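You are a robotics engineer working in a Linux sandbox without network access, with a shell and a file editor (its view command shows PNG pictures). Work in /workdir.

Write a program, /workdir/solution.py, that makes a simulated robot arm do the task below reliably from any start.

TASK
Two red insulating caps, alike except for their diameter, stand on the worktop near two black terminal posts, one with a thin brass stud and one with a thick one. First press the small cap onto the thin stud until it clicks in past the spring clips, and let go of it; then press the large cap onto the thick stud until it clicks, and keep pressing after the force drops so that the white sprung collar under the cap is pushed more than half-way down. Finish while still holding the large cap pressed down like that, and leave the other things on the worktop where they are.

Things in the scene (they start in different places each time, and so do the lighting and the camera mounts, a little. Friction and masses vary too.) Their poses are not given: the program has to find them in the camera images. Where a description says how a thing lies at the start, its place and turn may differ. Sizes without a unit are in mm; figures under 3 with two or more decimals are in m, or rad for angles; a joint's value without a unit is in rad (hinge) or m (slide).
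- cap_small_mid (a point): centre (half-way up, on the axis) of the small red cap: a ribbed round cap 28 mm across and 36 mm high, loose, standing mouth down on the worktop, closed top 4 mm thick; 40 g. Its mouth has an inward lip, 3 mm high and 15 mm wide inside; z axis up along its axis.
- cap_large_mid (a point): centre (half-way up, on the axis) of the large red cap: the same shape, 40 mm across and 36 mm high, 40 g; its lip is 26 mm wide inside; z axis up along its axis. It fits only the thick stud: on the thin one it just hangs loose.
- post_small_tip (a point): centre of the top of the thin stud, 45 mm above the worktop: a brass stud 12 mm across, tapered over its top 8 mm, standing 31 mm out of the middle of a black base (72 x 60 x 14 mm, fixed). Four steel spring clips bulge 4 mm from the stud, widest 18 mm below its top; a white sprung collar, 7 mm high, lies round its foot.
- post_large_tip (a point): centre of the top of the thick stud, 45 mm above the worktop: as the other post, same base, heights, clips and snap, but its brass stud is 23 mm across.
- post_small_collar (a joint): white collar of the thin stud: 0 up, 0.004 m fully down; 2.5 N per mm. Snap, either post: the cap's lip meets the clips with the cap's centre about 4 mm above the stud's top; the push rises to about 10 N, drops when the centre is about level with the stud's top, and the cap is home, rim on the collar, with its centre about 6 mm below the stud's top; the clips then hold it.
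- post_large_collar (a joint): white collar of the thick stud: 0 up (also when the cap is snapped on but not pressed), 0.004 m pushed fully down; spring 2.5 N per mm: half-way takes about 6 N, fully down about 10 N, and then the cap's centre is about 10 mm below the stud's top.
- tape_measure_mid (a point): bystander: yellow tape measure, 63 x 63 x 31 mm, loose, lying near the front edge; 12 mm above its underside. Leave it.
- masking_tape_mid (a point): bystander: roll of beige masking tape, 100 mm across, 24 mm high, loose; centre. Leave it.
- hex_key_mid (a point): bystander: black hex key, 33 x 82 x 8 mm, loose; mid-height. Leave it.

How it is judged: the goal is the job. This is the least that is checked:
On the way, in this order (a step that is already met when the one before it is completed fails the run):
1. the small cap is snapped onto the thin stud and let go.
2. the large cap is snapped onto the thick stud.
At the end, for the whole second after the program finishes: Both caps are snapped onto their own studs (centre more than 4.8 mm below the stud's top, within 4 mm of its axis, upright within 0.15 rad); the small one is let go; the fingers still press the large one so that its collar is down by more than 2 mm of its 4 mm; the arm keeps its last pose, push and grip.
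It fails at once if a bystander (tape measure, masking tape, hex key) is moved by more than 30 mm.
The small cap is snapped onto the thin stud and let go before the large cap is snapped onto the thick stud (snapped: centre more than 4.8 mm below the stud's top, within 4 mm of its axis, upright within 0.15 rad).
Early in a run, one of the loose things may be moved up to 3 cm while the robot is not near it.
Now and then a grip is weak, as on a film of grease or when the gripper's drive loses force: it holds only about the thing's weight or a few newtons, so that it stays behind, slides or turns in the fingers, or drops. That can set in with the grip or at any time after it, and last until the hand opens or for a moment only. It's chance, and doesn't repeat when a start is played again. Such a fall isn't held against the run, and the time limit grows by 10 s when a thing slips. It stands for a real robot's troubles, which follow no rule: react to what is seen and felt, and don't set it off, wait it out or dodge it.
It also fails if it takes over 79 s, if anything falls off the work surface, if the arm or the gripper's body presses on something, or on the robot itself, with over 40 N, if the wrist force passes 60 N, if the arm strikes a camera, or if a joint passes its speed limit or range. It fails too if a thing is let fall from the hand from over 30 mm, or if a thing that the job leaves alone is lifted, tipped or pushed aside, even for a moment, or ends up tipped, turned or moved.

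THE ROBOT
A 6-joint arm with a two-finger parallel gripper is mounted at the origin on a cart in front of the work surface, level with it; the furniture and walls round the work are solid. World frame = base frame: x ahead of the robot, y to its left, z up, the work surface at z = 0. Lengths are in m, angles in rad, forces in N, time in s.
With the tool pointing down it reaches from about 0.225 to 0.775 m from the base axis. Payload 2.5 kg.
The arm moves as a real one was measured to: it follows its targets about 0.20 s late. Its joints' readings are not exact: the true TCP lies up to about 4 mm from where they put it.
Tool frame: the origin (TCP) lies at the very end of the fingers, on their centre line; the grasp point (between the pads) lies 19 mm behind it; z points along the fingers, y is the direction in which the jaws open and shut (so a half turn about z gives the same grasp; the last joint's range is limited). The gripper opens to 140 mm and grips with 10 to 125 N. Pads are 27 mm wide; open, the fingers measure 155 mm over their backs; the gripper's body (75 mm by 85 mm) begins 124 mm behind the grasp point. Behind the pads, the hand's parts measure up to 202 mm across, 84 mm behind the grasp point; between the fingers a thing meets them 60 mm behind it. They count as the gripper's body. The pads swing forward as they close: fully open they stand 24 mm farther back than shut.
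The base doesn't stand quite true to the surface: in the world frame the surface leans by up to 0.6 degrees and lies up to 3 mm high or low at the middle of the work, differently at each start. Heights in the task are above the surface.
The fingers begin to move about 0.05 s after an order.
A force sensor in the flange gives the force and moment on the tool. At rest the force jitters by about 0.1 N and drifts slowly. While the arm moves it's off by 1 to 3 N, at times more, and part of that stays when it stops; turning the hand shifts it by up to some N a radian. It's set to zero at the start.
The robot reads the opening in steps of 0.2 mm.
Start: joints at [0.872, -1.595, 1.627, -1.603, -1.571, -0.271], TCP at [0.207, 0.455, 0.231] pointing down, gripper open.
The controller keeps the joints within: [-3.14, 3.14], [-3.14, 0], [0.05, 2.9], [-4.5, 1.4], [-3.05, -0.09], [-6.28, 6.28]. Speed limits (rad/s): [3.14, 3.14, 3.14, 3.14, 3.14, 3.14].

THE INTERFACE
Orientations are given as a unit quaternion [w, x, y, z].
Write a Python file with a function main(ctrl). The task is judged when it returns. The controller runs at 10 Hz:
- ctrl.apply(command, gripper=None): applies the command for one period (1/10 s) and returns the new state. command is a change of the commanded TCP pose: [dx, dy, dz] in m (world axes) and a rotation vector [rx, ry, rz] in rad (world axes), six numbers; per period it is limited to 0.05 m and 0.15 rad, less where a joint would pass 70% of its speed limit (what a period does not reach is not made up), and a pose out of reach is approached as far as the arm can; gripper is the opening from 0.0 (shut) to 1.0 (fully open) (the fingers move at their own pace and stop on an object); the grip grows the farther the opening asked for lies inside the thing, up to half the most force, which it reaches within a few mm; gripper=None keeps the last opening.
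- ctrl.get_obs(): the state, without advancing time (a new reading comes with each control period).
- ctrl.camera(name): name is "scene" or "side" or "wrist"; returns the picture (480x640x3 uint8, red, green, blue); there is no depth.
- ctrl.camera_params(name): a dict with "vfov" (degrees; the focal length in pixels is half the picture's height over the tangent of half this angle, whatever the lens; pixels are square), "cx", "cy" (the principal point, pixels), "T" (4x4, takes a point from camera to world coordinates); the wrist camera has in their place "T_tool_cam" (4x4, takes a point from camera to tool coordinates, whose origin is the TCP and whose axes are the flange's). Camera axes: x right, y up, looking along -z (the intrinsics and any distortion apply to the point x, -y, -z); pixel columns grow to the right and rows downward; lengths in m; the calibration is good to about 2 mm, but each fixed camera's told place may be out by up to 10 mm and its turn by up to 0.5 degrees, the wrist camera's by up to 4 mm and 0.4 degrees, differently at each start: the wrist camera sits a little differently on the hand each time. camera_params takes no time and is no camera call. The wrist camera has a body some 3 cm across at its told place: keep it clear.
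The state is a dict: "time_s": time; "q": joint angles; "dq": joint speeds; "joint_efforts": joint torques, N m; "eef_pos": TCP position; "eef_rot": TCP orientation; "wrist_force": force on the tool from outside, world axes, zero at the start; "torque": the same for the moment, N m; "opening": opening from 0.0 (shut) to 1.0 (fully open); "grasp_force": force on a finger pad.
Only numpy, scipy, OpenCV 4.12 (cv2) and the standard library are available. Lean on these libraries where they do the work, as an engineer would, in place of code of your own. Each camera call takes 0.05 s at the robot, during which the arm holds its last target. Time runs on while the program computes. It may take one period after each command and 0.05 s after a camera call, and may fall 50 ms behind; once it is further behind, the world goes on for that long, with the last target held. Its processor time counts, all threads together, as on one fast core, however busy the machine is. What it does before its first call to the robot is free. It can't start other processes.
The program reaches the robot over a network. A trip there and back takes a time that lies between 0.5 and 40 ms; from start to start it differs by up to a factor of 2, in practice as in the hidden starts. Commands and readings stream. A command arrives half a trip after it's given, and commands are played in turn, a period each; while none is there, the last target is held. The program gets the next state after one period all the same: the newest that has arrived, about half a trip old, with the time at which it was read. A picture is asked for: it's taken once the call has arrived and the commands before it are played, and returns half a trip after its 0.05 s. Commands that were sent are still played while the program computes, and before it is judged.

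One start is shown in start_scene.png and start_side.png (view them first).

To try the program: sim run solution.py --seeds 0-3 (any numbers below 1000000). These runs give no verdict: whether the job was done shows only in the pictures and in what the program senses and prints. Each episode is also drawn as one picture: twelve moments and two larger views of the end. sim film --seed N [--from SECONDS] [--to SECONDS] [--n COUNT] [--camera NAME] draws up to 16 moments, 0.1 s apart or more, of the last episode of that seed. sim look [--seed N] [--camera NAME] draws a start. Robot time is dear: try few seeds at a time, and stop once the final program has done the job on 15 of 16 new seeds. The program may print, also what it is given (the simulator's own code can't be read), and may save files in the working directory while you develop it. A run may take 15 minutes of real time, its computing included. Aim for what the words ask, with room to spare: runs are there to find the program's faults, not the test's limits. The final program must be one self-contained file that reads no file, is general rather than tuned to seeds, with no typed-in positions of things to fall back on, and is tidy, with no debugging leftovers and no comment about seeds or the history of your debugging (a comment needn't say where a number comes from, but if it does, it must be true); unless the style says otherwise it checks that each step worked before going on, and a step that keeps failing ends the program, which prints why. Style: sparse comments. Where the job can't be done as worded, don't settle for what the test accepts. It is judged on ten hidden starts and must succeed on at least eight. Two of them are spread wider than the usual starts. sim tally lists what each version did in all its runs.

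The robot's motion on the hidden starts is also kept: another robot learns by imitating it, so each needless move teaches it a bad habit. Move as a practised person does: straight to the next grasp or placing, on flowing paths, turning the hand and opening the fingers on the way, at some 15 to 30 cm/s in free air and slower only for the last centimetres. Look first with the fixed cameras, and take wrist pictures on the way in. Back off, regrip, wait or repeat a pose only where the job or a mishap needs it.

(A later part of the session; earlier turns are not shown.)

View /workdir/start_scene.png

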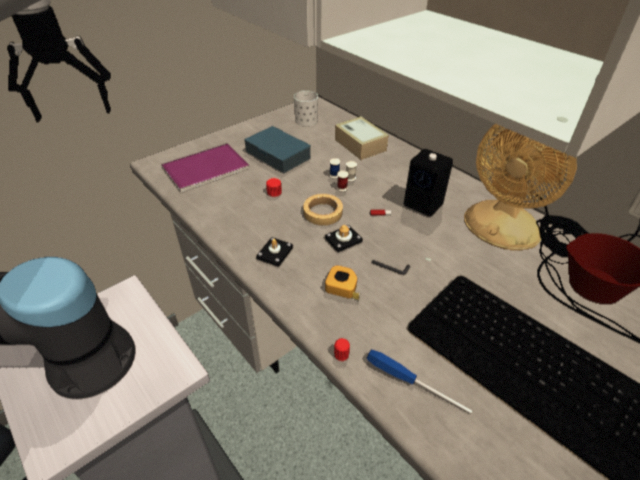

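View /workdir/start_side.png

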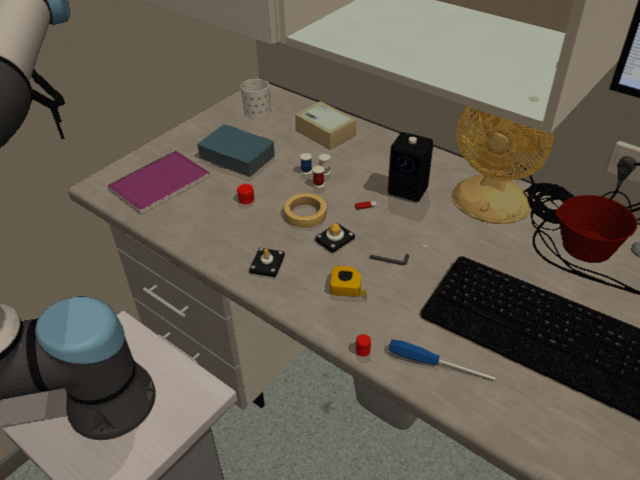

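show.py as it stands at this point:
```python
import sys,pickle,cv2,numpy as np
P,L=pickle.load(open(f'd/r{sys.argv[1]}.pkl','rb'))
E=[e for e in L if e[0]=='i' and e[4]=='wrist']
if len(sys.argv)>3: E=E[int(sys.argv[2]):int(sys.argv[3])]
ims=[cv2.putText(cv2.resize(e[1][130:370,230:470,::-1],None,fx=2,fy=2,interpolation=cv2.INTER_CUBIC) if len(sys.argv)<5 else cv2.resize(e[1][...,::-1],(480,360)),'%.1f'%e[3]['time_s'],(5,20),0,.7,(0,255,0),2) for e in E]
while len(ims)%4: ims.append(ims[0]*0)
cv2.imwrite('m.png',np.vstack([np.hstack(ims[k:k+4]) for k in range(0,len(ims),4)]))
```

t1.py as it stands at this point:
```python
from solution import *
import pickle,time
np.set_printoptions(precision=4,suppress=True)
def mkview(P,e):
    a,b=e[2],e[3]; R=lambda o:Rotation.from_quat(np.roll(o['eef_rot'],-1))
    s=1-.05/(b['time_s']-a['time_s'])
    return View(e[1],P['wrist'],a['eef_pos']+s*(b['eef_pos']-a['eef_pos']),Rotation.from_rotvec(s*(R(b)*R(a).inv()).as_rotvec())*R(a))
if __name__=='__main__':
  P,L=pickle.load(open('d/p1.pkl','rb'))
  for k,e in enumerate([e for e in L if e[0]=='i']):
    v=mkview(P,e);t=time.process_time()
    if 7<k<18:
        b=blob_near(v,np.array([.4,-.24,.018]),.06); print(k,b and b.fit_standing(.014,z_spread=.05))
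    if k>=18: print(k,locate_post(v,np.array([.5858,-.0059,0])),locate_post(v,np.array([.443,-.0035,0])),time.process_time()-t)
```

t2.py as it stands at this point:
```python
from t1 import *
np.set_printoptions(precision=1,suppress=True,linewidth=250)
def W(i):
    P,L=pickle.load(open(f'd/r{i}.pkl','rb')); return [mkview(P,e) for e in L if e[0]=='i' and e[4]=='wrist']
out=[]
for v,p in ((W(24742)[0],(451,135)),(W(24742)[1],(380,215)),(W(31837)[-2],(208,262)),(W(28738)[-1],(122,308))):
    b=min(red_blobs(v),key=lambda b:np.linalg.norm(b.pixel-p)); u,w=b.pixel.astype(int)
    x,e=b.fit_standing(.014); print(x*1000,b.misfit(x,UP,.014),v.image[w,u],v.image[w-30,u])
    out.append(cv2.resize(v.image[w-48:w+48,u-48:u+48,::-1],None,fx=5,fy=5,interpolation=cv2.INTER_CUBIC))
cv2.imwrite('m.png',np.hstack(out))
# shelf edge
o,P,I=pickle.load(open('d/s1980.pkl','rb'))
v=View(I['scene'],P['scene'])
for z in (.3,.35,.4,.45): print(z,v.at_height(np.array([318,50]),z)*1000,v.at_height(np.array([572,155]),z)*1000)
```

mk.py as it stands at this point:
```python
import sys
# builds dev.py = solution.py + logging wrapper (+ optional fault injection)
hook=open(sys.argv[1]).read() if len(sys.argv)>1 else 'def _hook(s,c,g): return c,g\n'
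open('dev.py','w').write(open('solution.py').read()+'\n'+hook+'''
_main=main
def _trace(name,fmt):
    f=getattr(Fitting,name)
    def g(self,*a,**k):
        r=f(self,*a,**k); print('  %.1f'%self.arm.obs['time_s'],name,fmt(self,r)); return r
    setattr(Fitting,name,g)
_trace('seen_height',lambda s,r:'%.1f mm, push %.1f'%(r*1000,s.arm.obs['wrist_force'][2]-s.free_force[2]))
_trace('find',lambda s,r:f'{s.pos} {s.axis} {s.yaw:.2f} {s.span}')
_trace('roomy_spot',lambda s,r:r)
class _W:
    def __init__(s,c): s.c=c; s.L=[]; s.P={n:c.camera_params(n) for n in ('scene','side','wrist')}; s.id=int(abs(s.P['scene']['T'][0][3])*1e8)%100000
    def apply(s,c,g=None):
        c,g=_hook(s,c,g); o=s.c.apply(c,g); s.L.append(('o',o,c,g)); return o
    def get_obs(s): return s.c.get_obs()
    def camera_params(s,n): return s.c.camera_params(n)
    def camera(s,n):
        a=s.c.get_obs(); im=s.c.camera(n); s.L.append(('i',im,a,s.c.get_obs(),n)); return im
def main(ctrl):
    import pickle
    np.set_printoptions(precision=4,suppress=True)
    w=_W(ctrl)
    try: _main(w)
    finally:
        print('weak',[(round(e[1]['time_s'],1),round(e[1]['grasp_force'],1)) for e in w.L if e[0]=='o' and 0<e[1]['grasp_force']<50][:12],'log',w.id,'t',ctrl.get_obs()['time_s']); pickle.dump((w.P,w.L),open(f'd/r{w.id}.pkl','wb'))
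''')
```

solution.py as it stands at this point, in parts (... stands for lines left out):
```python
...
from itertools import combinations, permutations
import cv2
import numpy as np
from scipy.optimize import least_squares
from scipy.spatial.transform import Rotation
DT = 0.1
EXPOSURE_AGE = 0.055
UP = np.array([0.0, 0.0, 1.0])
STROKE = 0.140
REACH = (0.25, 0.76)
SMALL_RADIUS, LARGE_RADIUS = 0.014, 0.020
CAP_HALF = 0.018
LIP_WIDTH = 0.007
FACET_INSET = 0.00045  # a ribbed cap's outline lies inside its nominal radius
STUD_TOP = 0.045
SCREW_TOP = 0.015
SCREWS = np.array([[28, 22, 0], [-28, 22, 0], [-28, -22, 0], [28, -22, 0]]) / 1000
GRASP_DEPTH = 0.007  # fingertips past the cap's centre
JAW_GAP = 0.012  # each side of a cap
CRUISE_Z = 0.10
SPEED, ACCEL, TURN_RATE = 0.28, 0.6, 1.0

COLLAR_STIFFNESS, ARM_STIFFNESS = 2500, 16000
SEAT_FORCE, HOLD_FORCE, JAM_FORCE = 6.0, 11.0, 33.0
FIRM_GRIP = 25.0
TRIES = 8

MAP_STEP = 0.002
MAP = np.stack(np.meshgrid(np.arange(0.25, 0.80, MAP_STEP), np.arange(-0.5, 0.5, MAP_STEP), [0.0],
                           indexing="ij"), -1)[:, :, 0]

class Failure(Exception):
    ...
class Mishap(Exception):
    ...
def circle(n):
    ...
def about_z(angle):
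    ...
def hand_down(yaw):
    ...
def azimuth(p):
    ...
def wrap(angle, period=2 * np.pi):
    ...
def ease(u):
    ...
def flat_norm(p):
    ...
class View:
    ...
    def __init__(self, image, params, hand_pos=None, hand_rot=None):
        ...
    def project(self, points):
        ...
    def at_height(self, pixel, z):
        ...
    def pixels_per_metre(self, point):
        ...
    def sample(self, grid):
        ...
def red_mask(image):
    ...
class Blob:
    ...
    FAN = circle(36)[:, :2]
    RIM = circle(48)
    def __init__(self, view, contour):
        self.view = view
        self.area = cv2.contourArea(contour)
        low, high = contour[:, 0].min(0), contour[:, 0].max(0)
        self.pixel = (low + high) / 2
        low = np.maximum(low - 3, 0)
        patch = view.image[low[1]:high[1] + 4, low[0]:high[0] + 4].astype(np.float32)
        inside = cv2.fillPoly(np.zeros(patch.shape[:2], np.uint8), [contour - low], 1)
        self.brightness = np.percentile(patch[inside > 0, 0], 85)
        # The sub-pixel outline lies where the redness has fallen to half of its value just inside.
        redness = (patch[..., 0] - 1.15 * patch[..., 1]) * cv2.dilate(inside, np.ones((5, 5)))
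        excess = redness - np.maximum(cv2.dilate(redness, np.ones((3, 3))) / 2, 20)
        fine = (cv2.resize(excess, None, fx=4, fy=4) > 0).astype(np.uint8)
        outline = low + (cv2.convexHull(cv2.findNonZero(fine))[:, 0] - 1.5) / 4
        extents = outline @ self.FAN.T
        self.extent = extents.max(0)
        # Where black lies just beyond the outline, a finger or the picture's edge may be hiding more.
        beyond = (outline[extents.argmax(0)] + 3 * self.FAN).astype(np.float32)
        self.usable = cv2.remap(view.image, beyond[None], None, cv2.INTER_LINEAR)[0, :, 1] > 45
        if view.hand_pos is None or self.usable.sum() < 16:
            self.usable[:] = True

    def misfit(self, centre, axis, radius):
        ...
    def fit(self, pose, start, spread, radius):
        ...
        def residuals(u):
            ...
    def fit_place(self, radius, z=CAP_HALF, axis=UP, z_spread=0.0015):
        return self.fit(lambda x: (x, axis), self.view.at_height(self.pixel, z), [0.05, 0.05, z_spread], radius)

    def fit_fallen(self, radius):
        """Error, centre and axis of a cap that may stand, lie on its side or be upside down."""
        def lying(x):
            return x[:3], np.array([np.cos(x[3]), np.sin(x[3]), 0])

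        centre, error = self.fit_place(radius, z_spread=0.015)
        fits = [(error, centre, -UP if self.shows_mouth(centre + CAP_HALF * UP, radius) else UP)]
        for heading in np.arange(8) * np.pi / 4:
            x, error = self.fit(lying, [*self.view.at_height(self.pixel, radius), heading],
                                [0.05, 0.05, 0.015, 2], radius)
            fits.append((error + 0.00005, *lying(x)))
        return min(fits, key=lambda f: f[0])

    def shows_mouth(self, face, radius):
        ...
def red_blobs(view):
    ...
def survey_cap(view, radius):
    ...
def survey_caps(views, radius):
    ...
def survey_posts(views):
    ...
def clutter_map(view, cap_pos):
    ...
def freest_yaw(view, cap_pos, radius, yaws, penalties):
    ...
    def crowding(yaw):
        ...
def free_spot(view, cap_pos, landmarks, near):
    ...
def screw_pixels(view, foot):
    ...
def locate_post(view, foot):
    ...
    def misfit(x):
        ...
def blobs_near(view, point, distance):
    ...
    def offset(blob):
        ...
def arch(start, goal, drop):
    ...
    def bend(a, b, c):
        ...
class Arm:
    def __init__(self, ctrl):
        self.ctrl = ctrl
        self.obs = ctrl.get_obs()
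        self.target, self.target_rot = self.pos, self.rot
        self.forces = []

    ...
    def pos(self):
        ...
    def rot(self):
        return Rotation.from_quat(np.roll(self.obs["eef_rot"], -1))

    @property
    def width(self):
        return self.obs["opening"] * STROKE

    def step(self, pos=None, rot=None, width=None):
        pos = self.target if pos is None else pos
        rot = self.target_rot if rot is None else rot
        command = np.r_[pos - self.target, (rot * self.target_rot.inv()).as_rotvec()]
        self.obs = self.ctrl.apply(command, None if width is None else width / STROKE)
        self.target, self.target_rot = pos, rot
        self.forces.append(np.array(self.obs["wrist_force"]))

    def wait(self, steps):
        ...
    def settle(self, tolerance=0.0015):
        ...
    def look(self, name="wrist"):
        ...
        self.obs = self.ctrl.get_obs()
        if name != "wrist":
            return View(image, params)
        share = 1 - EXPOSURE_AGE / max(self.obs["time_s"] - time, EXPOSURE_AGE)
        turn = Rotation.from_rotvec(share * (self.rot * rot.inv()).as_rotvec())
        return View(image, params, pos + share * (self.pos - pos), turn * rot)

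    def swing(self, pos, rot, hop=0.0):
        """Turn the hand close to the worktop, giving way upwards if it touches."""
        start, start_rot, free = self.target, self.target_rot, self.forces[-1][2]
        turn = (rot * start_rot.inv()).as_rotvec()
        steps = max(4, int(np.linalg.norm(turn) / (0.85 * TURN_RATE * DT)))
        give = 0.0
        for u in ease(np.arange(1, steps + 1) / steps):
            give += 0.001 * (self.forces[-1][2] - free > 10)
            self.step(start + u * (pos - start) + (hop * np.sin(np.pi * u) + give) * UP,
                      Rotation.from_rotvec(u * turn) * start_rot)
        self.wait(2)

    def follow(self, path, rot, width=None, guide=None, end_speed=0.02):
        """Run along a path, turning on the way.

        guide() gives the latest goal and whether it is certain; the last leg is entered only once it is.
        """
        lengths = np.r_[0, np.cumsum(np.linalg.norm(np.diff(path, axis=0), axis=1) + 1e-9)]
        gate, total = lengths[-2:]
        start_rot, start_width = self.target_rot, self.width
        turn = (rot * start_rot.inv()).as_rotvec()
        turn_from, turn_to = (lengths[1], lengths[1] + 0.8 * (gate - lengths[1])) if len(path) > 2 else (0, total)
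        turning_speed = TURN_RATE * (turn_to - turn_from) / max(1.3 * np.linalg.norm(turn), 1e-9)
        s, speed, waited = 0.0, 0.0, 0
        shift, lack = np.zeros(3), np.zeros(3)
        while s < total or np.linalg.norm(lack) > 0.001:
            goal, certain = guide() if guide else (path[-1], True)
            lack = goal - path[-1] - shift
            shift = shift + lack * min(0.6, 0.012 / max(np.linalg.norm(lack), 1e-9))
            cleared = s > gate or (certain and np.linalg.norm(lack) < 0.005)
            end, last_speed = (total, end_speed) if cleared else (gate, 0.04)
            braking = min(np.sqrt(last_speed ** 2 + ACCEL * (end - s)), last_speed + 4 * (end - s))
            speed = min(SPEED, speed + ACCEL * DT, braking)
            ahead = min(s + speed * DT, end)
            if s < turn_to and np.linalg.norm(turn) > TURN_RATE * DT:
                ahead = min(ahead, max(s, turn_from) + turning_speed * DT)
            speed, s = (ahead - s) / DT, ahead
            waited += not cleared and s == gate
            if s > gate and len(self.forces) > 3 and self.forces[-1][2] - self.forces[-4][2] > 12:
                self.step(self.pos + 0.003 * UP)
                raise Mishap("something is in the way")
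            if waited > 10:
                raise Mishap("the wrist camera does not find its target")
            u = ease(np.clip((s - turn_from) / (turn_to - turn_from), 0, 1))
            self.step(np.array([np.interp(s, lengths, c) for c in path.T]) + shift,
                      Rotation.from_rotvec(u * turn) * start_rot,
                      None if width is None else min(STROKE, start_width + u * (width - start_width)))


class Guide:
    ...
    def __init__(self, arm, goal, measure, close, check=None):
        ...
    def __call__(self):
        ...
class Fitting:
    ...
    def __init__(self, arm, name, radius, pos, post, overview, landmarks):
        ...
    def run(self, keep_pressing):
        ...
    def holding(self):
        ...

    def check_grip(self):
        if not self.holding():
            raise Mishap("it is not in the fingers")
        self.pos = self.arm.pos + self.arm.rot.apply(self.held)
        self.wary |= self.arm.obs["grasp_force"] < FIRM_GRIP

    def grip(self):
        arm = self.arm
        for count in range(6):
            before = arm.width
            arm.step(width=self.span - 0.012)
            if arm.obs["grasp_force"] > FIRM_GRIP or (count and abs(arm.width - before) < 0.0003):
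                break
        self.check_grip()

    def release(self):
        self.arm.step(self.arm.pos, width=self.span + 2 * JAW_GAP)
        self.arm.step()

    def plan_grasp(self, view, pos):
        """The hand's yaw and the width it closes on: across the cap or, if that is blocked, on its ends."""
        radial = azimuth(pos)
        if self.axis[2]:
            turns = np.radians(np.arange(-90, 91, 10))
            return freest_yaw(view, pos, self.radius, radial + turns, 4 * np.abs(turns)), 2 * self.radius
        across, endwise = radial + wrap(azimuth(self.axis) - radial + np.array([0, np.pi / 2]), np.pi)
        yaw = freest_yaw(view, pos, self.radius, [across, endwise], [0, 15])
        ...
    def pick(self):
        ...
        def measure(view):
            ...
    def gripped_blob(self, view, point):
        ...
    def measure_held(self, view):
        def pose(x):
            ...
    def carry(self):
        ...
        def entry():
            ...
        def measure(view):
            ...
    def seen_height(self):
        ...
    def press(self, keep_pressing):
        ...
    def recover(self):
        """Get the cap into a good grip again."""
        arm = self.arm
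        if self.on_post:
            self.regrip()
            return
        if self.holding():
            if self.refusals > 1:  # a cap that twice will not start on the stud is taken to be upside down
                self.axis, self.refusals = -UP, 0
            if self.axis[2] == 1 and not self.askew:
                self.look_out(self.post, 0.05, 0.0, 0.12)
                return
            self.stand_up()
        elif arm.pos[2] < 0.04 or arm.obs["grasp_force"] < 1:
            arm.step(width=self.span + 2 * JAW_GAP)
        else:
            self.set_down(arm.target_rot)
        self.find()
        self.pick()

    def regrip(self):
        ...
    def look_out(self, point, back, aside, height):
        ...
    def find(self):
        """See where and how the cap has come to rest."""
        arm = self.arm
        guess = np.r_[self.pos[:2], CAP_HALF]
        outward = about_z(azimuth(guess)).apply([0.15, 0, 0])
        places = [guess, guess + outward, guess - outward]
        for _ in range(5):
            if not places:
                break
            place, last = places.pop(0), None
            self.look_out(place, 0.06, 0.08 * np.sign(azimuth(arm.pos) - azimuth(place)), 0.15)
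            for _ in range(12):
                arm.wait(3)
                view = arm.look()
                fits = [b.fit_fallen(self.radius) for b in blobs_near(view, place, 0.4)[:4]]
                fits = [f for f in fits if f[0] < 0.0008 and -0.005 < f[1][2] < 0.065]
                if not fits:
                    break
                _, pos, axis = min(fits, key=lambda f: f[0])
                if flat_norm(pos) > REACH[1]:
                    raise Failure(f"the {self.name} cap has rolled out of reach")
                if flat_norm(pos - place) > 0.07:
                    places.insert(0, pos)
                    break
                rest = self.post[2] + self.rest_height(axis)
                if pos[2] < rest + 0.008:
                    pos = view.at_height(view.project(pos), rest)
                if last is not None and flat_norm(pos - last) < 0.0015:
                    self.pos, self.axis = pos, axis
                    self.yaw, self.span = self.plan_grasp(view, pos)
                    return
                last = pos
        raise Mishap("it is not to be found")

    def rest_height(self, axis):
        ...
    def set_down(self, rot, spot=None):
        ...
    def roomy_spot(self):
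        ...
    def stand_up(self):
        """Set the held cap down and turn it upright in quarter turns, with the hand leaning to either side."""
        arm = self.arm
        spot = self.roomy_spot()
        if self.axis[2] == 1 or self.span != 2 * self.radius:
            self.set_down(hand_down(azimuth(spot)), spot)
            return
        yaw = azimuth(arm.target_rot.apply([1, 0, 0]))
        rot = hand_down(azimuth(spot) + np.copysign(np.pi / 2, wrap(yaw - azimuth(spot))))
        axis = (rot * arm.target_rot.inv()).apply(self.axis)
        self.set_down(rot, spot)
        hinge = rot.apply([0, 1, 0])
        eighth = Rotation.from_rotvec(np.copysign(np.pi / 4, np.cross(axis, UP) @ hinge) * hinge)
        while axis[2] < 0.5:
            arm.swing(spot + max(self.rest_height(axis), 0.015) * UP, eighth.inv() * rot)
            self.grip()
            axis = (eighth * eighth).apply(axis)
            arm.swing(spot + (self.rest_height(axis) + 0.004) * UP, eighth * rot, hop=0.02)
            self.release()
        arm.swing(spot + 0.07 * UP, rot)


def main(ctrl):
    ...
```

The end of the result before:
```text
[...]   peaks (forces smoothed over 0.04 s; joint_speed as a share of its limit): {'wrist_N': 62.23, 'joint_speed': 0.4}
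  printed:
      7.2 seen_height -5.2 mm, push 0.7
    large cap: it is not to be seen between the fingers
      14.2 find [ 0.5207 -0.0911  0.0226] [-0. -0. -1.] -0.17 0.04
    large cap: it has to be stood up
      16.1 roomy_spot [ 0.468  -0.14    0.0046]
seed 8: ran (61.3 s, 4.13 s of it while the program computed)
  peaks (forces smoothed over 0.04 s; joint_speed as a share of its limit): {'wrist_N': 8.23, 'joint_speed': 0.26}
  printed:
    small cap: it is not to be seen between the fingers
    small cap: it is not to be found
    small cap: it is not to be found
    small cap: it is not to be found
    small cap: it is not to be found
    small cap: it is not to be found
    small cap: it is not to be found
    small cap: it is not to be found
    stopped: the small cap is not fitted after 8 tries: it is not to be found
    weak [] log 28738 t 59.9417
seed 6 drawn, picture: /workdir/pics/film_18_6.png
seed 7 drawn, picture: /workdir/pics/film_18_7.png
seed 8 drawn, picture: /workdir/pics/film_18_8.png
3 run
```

```bash
cd /workdir; ls -la d/r87673.pkl; sim film --seed 7 --from 13.5 --to 22.1 --n 16 --camera side | tee f.txt; cp $(grep -o '/workdir/pics/.*png' f.txt) m2.png; python3 show.py 28738 2 10 f
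```

View /workdir/m2.png

View /workdir/m.png

```text
-rw-r--r-- 1 agent agent 11138574 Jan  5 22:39 d/r87673.pkl
picture: /workdir/pics/part_0_7.png
```

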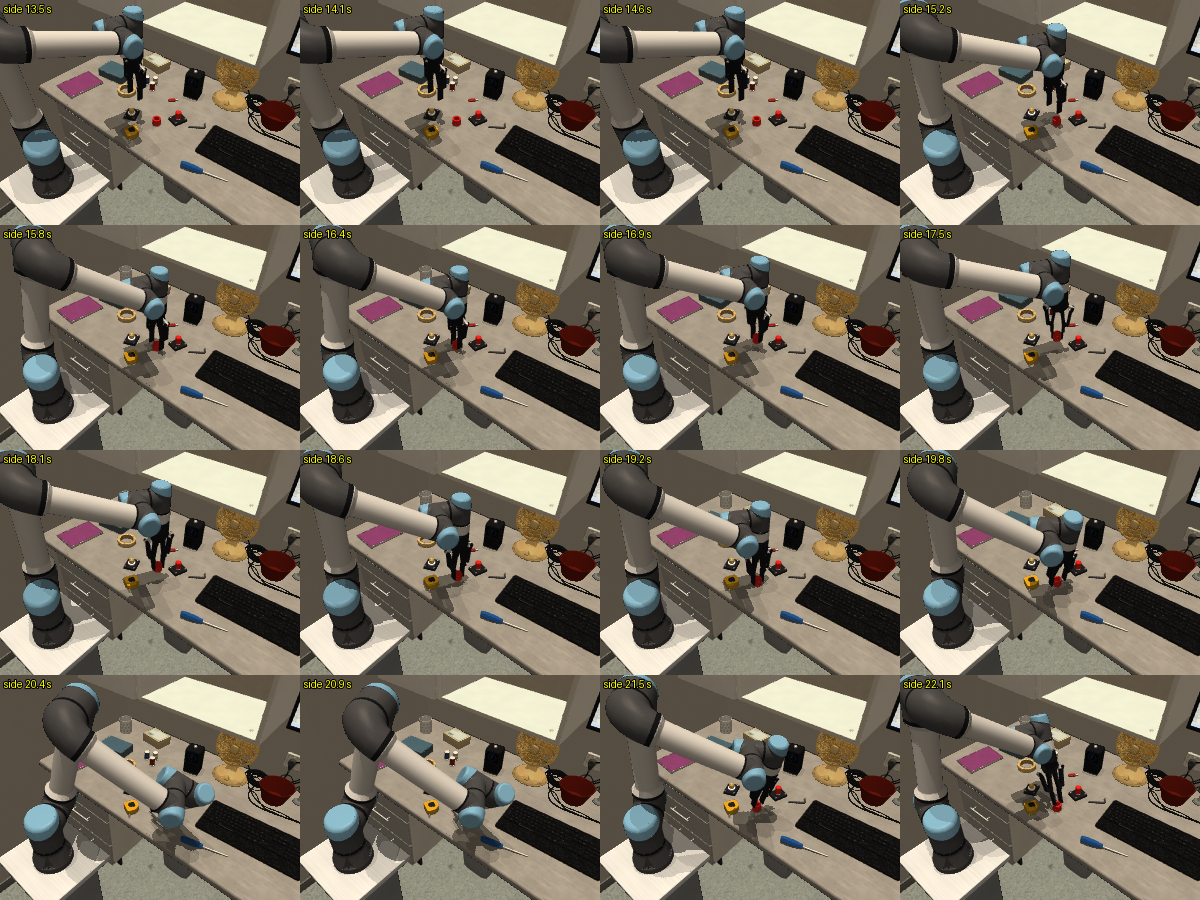

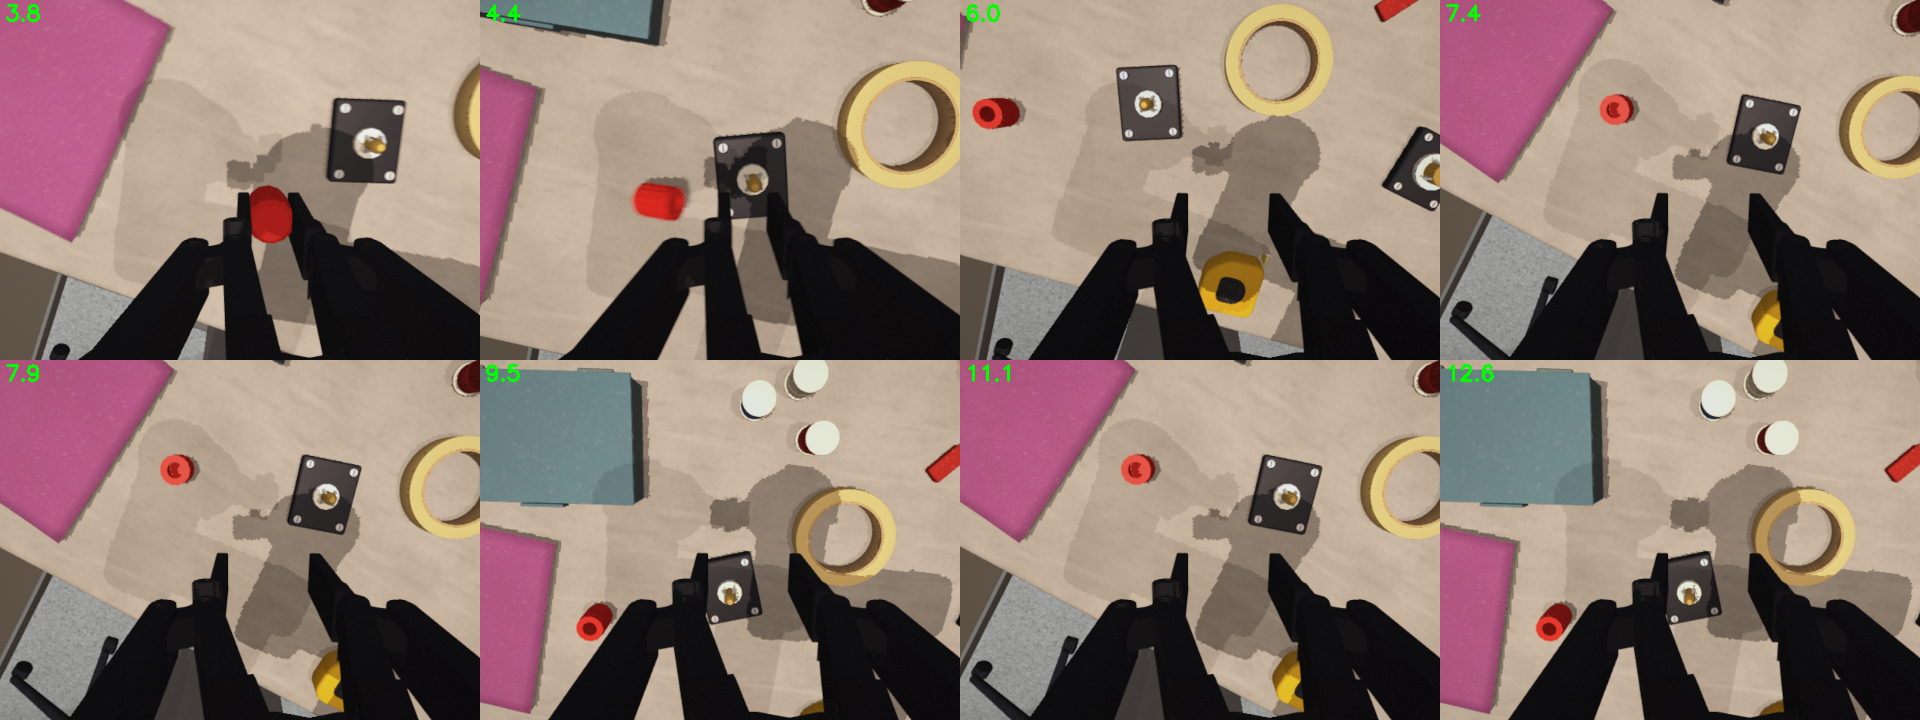

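```bash
cd /workdir; sim film --seed 7 --from 19.9 --to 22.1 --n 12 --camera wrist > f.txt; cp $(grep -o '/workdir/pics/.*png' f.txt) m2.png; cat > t2.py <<'E'
from t1 import *
import sys
P,L=pickle.load(open(f'd/r{sys.argv[1]}.pkl','rb'))
for e in [e for e in L if e[0]=='i' and e[4]=='wrist'][int(sys.argv[3]):int(sys.argv[4])]:
    v=mkview(P,e)
    for b in blobs_near(v,np.r_[v.hand_pos[:2],.018],.4):
        f=b.fit_fallen(float(sys.argv[2])); print('%.1f'%e[3]['time_s'],b.pixel,b.usable.sum(),'%.2f'%(f[0]*1000),f[1],f[2])
E
python3 t2.py 28738 .014 4 10; python3 t2.py 31837 .02 7 13
```

View /workdir/m2.png

```text
6.0 [581.5  14. ] 24 1.49 [ 0.7322 -0.0618 -0.0512] [-0.8406  0.5417  0.    ]
6.0 [ 47.5 151. ] 36 0.21 [0.4993 0.2986 0.0209] [-0. -0. -1.]
7.4 [235.5 146. ] 36 0.15 [0.4994 0.2978 0.0256] [-0. -0. -1.]
7.4 [624.  21.] 19 0.69 [ 0.7312  0.0893 -0.004 ] [-0.8547  0.5191  0.    ]
7.9 [235.5 146. ] 36 0.17 [0.4995 0.2979 0.0257] [-0. -0. -1.]
7.9 [624.5  21.5] 17 0.09 [0.7209 0.0962 0.0152] [0. 0. 1.]
9.5 [152.5 349.5] 36 0.16 [0.4982 0.2993 0.0202] [-0. -0. -1.]
9.5 [616.5 137.5] 24 2.14 [ 0.712  -0.0642 -0.0331] [-0.6777  0.7354  0.    ]
11.1 [237. 146.] 36 0.16 [0.4995 0.2978 0.0261] [-0. -0. -1.]
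11.1 [625.   21.5] 17 0.09 [0.7215 0.0957 0.0138] [0. 0. 1.]
12.6 [151.5 349.5] 36 0.17 [0.4984 0.2993 0.0205] [-0. -0. -1.]
12.6 [616.  137.5] 26 2.07 [ 0.712  -0.0633 -0.032 ] [-0.6723  0.7402  0.    ]
12.6 [269.  138.5] 36 0.25 [0.4395 0.1472 0.0265] [0. 0. 1.]
12.6 [472.5 190. ] 16 0.96 [ 0.4565 -0.0201 -0.0297] [0. 0. 1.]
13.0 [269.5 137.5] 36 0.25 [0.4396 0.1472 0.0267] [0. 0. 1.]
13.0 [472.5 189. ] 17 0.86 [ 0.4571 -0.0241 -0.0395] [0. 0. 1.]
13.2 [269.5 137.5] 36 0.25 [0.4396 0.1472 0.0266] [0. 0. 1.]
13.2 [472.5 189. ] 16 0.96 [ 0.4568 -0.022  -0.0344] [0. 0. 1.]
13.9 [315.  203.5] 36 0.17 [0.4396 0.1474 0.0256] [0. 0. 1.]
13.9 [536.5 253. ] 17 0.45 [ 0.4508 -0.0383 -0.0367] [0. 0. 1.]
16.5 [365.5 283.5] 24 0.13 [ 0.5424 -0.0906  0.1041] [0. 0. 1.]
16.5 [260.  413.5] 36 7.61 [ 0.3639  0.0436 -0.1008] [0. 0. 1.]
16.5 [193.   16.5] 21 6.05 [ 0.7374 -0.0239 -0.0716] [ 0.8639 -0.5036  0.    ]
16.9 [365.5 283.5] 20 0.14 [ 0.5701 -0.1685  0.1015] [0. 0. 1.]
16.9 [87.  87.5] 36 5.59 [ 0.7303 -0.0004 -0.0814] [ 0.4621 -0.8868  0.    ]
```

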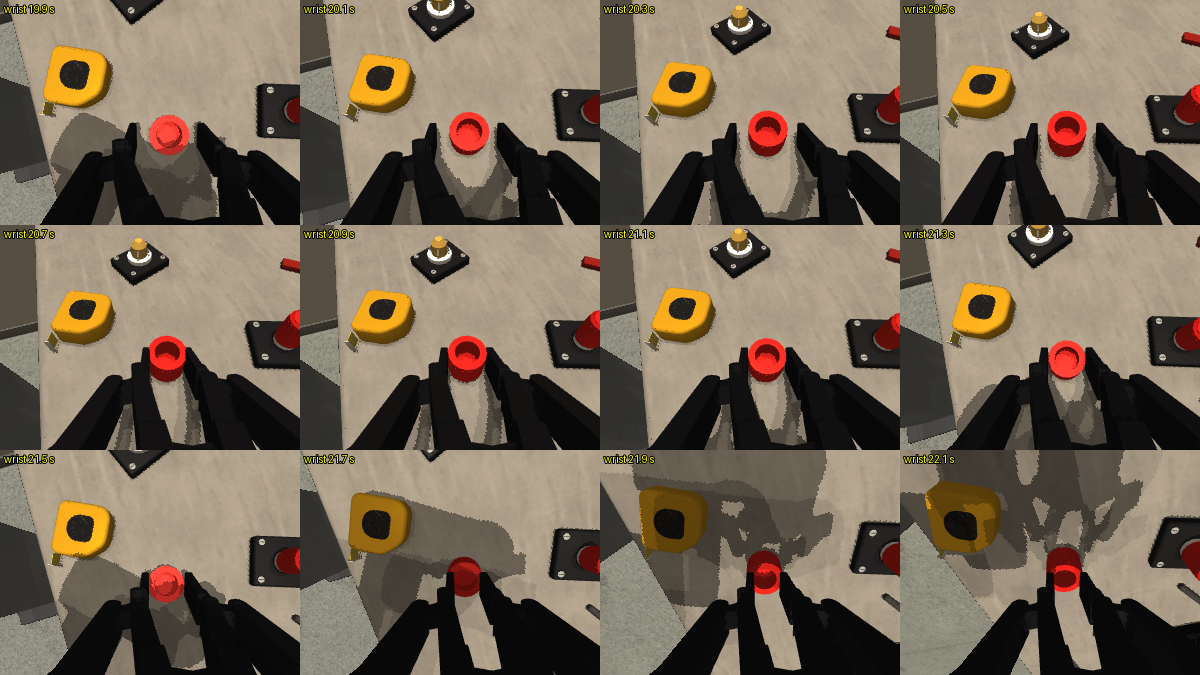

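```bash
cd /workdir; cat > ed.py <<'E'
s=open('solution.py').read()
def sub(a,b):
    global s
    assert a in s,a
    s=s.replace(a,b)
def between(a,b,new):
    global s
    i=s.index(a); j=s.index(b,i) if b else len(s)
    s=s[:i]+new+s[j:]
def save(): open('solution.py','w').write(s)
E
python3 - <<'E'
from ed import *
sub("        centre, error = self.fit_place(radius, z_spread=0.015)\n","        self.usable[:] = True\n        centre, error = self.fit_place(radius, z_spread=0.015)\n")
between("    def swing(","    def follow(",'''    def swing(self, pos, rot, hop=0.0, check=None):
        """Turn the hand close to the worktop, giving way upwards if it touches."""
        start, start_rot, free = self.target, self.target_rot, min(f[2] for f in self.forces[-5:])
        turn = (rot * start_rot.inv()).as_rotvec()
        steps = max(4, int(np.linalg.norm(turn) / (0.85 * TURN_RATE * DT)))
        floor = -np.inf
        for u in ease(np.minimum(np.arange(1, steps + 3) / steps, 1)):
            if check:
                check()
            load = self.forces[-1][2] - free
            if load > 25:
                self.recoil()
            if load > 8:
                floor = self.pos[2]
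            point = start + u * (pos - start) + hop * np.sin(np.pi * u) * UP
            self.step(np.r_[point[:2], max(point[2], floor)], Rotation.from_rotvec(u * turn) * start_rot)

    def recoil(self):
        self.step(self.pos + 0.004 * UP)
        raise Mishap("something is in the way")

''')
sub('''                self.step(self.pos + 0.003 * UP)
                raise Mishap("something is in the way")
''','''                self.recoil()
''')
sub("if s > gate and len(self.forces) > 3 and","if s > gate and")
sub('''            arm.swing(spot + max(self.rest_height(axis), 0.015) * UP, eighth.inv() * rot)
            self.grip()
            axis = (eighth * eighth).apply(axis)
            arm.swing(spot + (self.rest_height(axis) + 0.004) * UP, eighth * rot, hop=0.02)
            self.release()
''','''            arm.swing(spot + 0.015 * UP, eighth.inv() * rot)
            self.held = arm.target_rot.inv().apply(spot + self.rest_height(axis) * UP - arm.target)
            self.grip()
            axis = (eighth * eighth).apply(axis)
            arm.swing(spot + (self.rest_height(axis) + 0.004) * UP - (eighth * rot).apply(self.held), eighth * rot,
                      hop=0.02, check=self.check_grip)
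            self.release()
''')
between("    def grip(self)","    def release",'''    def grip(self):
        """Close on the cap, and once more if the grip comes up weak."""
        arm = self.arm
        for again in (False, True):
            if again:
                self.release()
            for count in range(6):
                before = arm.width
                arm.step(width=self.span - 0.012)
                if arm.obs["grasp_force"] > FIRM_GRIP or (count and abs(arm.width - before) < 0.0003):
                    break
            self.check_grip()
            if arm.obs["grasp_force"] > FIRM_GRIP:
                break

''')
between("        if self.holding():\n            if self.refusals","        self.find()",'''        if arm.target_rot.apply(UP)[2] > -0.99 and self.holding():
            arm.swing(np.r_[arm.target[:2], min(arm.target[2], self.post[2] + 0.03)], arm.target_rot)
            self.release()
        elif self.holding():
            if self.refusals > 1:  # a cap that twice will not start on the stud is taken to be upside down
                self.axis, self.refusals = -UP, 0
            if self.axis[2] == 1 and not self.askew and arm.obs["grasp_force"] > 0.5:
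                self.look_out(self.post, 0.05, 0.0, 0.12)
                return
            self.stand_up()
        elif arm.pos[2] > 0.04 and arm.obs["grasp_force"] > 0.5:
            self.set_down(arm.target_rot)
        else:
            arm.step(width=self.span + 2 * JAW_GAP)
''')
sub(' and not self.askew and arm.obs["grasp_force"] > 0.5:',' and not self.askew:')
sub('''        outward = about_z(azimuth(guess)).apply([0.15, 0, 0])
        places = [guess, guess + outward, guess - outward]
        for _ in range(5):''','''        places = [guess, *(guess + about_z(azimuth(guess)).apply(-0.15 * circle(4)))]
        for _ in range(7):''')
sub('raise Mishap("it is not to be found")','raise Failure(f"the {self.name} cap is not to be found")')
save()
s=open('mk.py').read()
s=s.replace("s.L.append(('o',o,c,g)); return o","""s.L.append(('o',o,c,g))
        if abs(o['eef_rot'][0])+abs(o['eef_rot'][3])>.03 and len(s.L)%2: print('[%.0f %.0f|%.0f %.0f]'%(o['eef_pos'][2]*1e3,o['wrist_force'][2],o['opening']*140,o['grasp_force']),end='',flush=True)
        return o""")
open('mk.py','w').write(s)
E
cat > h1.py <<'E'
def _hook(s,c,g):
    o=s.c.get_obs()
    s.n=getattr(s,'n',0)
    if s.n>10 or (o['grasp_force']>3 and (o['opening']>.22)==bool(s.id%2)): s.n+=1
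    if s.n==11: s.w=o['opening']; g=s.w+.06
    if s.n==13 and g is None: g=s.w-.07
    return c,g
E
python3 mk.py h1.py; sim run dev.py --seeds 7-9
```

```text
seed 7: ran (36.28 s, 0.4 s of it while the program computed)
  peaks (forces smoothed over 0.04 s; joint_speed as a share of its limit): {'wrist_N': 18.62, 'joint_speed': 0.4}
  printed:
      7.3 seen_height -5.6 mm, push 0.5
    large cap: it is not to be seen between the fingers
      16.0 find [ 0.4761 -0.137   0.0247] [-0.3349  0.9423  0.    ] -1.23 0.04
    large cap: it has to be stood up
      18.6 roomy_spot [ 0.468  -0.14    0.0047]
    [21 1|64 0][18 1|64 0][18 1|64 0][19 0|64 0][19 1|58 0][20 3|36 63][21 0|36 63][24 0|36 63][30 1|36 63][36 1|36 63][38 -0|36 63][34 -2|36 63][30 -2|36 63][27 -3|36 63][27 -3|42 0][27 -3|64 0][29 -3|64 0][38 -2|64 0][52 -0|64 0][65 -0|64 0]  28.5 find [ 0.4697 -0.1341  0.0227] [0. 0. 1.] -0.28 0.04
      34.9 seen_height -10.1 mm, push 12.3
    both caps are snapped on; holding the large one down
    weak [] log 87673 t 34.9167
seed 8: ran (51.75 s, 0.78 s of it while the program computed)
  peaks (forces smoothed over 0.04 s; joint_speed as a share of its limit): {'wrist_N': 15.98, 'joint_speed': 0.4}
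  printed:
    small cap: it is not to be seen between the fingers
      7.9 find [0.4988 0.2985 0.0206] [-0. -0. -1.] 0.54 0.028
    small cap: it has to be stood up
      9.9 roomy_spot [0.498  0.258  0.0026]
    [17 -1|52 0][15 -2|52 0][15 -4|52 0][16 -6|52 0][17 -6|46 0][18 -3|24 63][18 -6|26 28][22 -6|26 26][28 -4|26 26][32 -2|26 26][33 2|26 26][29 2|26 26][28 3|26 26][28 3|26 26][28 4|32 0][27 4|52 0][27 4|52 0][26 4|52 0][24 3|52 0][21 2|52 0][17 -2|52 0][17 -3|52 0][17 -5|52 0][17 -5|52 0][17 -6|46 0][18 -3|24 63][18 -6|26 31][22 -5|26 28][28 -4|26 28][34 -1|26 28][35 3|26 28][33 3|26 28][33 3|26 28][33 3|26 28][33 4|32 0][33 4|52 0][34 3|52 0][42 2|52 0][53 2|52 0][64 1|52 0]  25.4 find [0.4957 0.3    0.0166] [-0.1    0.995  0.   ] 1.67 0.028
    small cap: it has to be stood up
      28.2 roomy_spot [0.496  0.258  0.0026]
    [13 1|52 0][12 2|52 0][14 3|52 0][16 3|52 0][17 4|46 0][18 5|24 63][18 3|24 63][22 2|24 63][28 2|24 63][34 2|24 63][35 -2|24 63][32 -3|24 63][28 -5|24 63][25 -6|24 63][25 -5|30 0][25 -6|52 0][27 -6|52 0][36 -4|52 0][50 -2|52 0][63 -1|52 0]  38.0 find [0.4883 0.2595 0.0206] [0. 0. 1.] 0.49 0.028
      43.9 seen_height -6.8 mm, push 0.4
      50.4 seen_height -9.8 mm, push 10.7
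    both caps are snapped on; holding the large one down
    weak [(14.7, 28.3), (14.8, 26.4), (14.9, 26.3), (15.0, 26.3), (15.1, 26.3), (15.2, 26.3), (15.3, 26.3), (15.4, 26.3), (15.5, 26.3), (15.6, 26.3), (15.7, 26.3), (15.8, 26.3)] log 28738 t 50.3917
seed 9: ran (34.68 s, 0.46 s of it while the program computed)
  peaks (forces smoothed over 0.04 s; joint_speed as a share of its limit): {'wrist_N': 18.68, 'joint_speed': 0.4}
  printed:
    small cap: it is not in the fingers
      7.8 find [ 0.4567 -0.1368  0.0156] [-0.0164 -0.9999  0.    ] -1.59 0.028
    small cap: it has to be stood up
      10.9 roomy_spot [ 0.452  -0.154   0.0016]
    [12 0|52 0][12 -0|52 0][13 -0|52 0][15 -1|52 0][16 -1|44 0][17 2|24 63][18 -2|24 63][22 -2|24 63][28 -1|24 63][33 0|24 63][34 -0|24 63][31 -1|24 63][26 -1|24 63][24 -0|24 63][24 0|32 0][24 -0|52 0][26 -1|52 0][36 -1|52 0][49 -0|52 0][63 0|52 0]  20.4 find [ 0.4569 -0.1569  0.0196] [0. 0. 1.] -0.33 0.028
      26.5 seen_height -6.0 mm, push 0.5
      33.3 seen_height -10.3 mm, push 10.7
    both caps are snapped on; holding the large one down
    weak [] log 24742 t 33.3333
seed 7 drawn, picture: /workdir/pics/film_21_7.png
seed 8 drawn, picture: /workdir/pics/film_21_8.png
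seed 9 drawn, picture: /workdir/pics/film_21_9.png
3 run
```

```bash
cd /workdir; python3 - <<'E'
from ed import *
sub("start, start_rot, free = self.target, self.target_rot, min(f[2] for f in self.forces[-5:])","start, start_rot = self.target, self.target_rot")
sub('''            load = self.forces[-1][2] - free
            if load > 25:
                self.recoil()
            if load > 8:
''','''            if self.bump > 18:
                self.recoil()
            if self.bump > 8:
''')
sub("self.forces[-1][2] - self.forces[-4][2] > 12","self.bump > 12")
sub('''    def step(self''','''    @property
    def bump(self):
        """The recent rise in upward force; the sensor's zero wanders too much for the force itself to tell."""
        return self.forces[-1][2] - min(f[2] for f in self.forces[-4:])

    def step(self''')
sub("        self.forces = []\n",'        self.forces = [np.array(self.obs["wrist_force"])]\n')
sub("FIRM_GRIP = 25.0","FIRM_GRIP = 40.0")
save()
E
cat > h2.py <<'E'
_sc=survey_caps
def survey_caps(v,r):
    p=_sc(v,r); return p+(about_z(azimuth(p)).apply([.028,.012,0]) if r<.015 else np.array([.01,-.028,0]))
def _hook(s,c,g):
    o=s.c.get_obs(); big=o['opening']>.22; z=o['eef_pos'][2]; s.done=getattr(s,'done',set()); s.top=max(getattr(s,'top',0),z) if o['grasp_force']>1 else 0
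    if g is not None: s.mask=False
    if o['grasp_force']>40 and g is None:
        if s.id==19945 and c[2]>0 and s.top<.03 and ('b',big) not in s.done: s.done.add(('b',big)); s.k=0; s.w=o['opening']; return c,s.w+.04
        if s.id!=19945 and s.top>.08 and z<(.06 if not big else .035 if s.id==87673 else .042) and big not in s.done:
            s.done.add(big); s.mask=s.id==28738; return c,(.0399 if big else .0279)/.14
    s.k=getattr(s,'k',99)+1
    if s.k==5: g=s.w-.07
    return c,g
E
python3 mk.py h2.py; sed -i "s/o=s.c.apply(c,g); /o=s.c.apply(c,g); o=dict(o,grasp_force=61.) if getattr(s,'mask',0) else o; /" dev.py; for s in 5 7 8; do sim run dev.py --seeds $s; done
```

```text
seed 5: ran (24.27 s, 0.55 s of it while the program computed)
  peaks (forces smoothed over 0.04 s; joint_speed as a share of its limit): {'wrist_N': 17.6, 'joint_speed': 0.22}
  printed:
    small cap: it is not in the fingers
      5.4 find [0.5442 0.2355 0.018 ] [0. 0. 1.] 0.41 0.028
      11.7 seen_height -5.8 mm, push 0.3
    large cap: it is not in the fingers
      16.4 find [ 0.5555 -0.1302  0.018 ] [0. 0. 1.] -0.23 0.04
      22.9 seen_height -10.7 mm, push 11.0
    both caps are snapped on; holding the large one down
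    weak [] log 19945 t 22.8917
seed 5 drawn, picture: /workdir/pics/film_22_5.png
1 run
seed 7: ran (17.42 s, 0.2 s of it while the program computed)
  peaks (forces smoothed over 0.04 s; joint_speed as a share of its limit): {'wrist_N': 20.15, 'joint_speed': 0.2}
  printed:
    small cap: the grip is too weak to press
      6.8 seen_height 5.0 mm, push 0.8
      8.9 seen_height -7.3 mm, push 0.0
    large cap: the grip is too weak to press
      14.4 seen_height -8.0 mm, push 0.1
      16.1 seen_height -12.1 mm, push 13.4
    both caps are snapped on; holding the large one down
    weak [(5.7, 8.4), (5.8, 3.0), (5.9, 3.0), (6.0, 3.0), (6.1, 3.0), (6.2, 3.0), (6.3, 3.0), (6.4, 3.1), (6.5, 3.1), (14.2, 12.5)] log 87673 t 16.1167
seed 7 drawn, picture: /workdir/pics/film_23_7.png
1 run
seed 8: ran (19.81 s, 0.25 s of it while the program computed)
  peaks (forces smoothed over 0.04 s; joint_speed as a share of its limit): {'wrist_N': 17.91, 'joint_speed': 0.19}
  printed:
    small cap: the fingers slide on it
      6.3 seen_height 4.1 mm, push 0.5
      8.5 seen_height -6.9 mm, push 0.2
      15.2 seen_height -9.6 mm, push 11.8
    large cap: the grip is too weak to press
      15.4 seen_height -8.3 mm, push 0.8
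    large cap: the grip is too weak to press
      16.8 seen_height -8.2 mm, push 0.4
      18.4 seen_height -12.9 mm, push 10.7
    both caps are snapped on; holding the large one down
    weak [(16.5, 22.6)] log 28738 t 18.45
seed 8 drawn, picture: /workdir/pics/film_24_8.png
1 run
```

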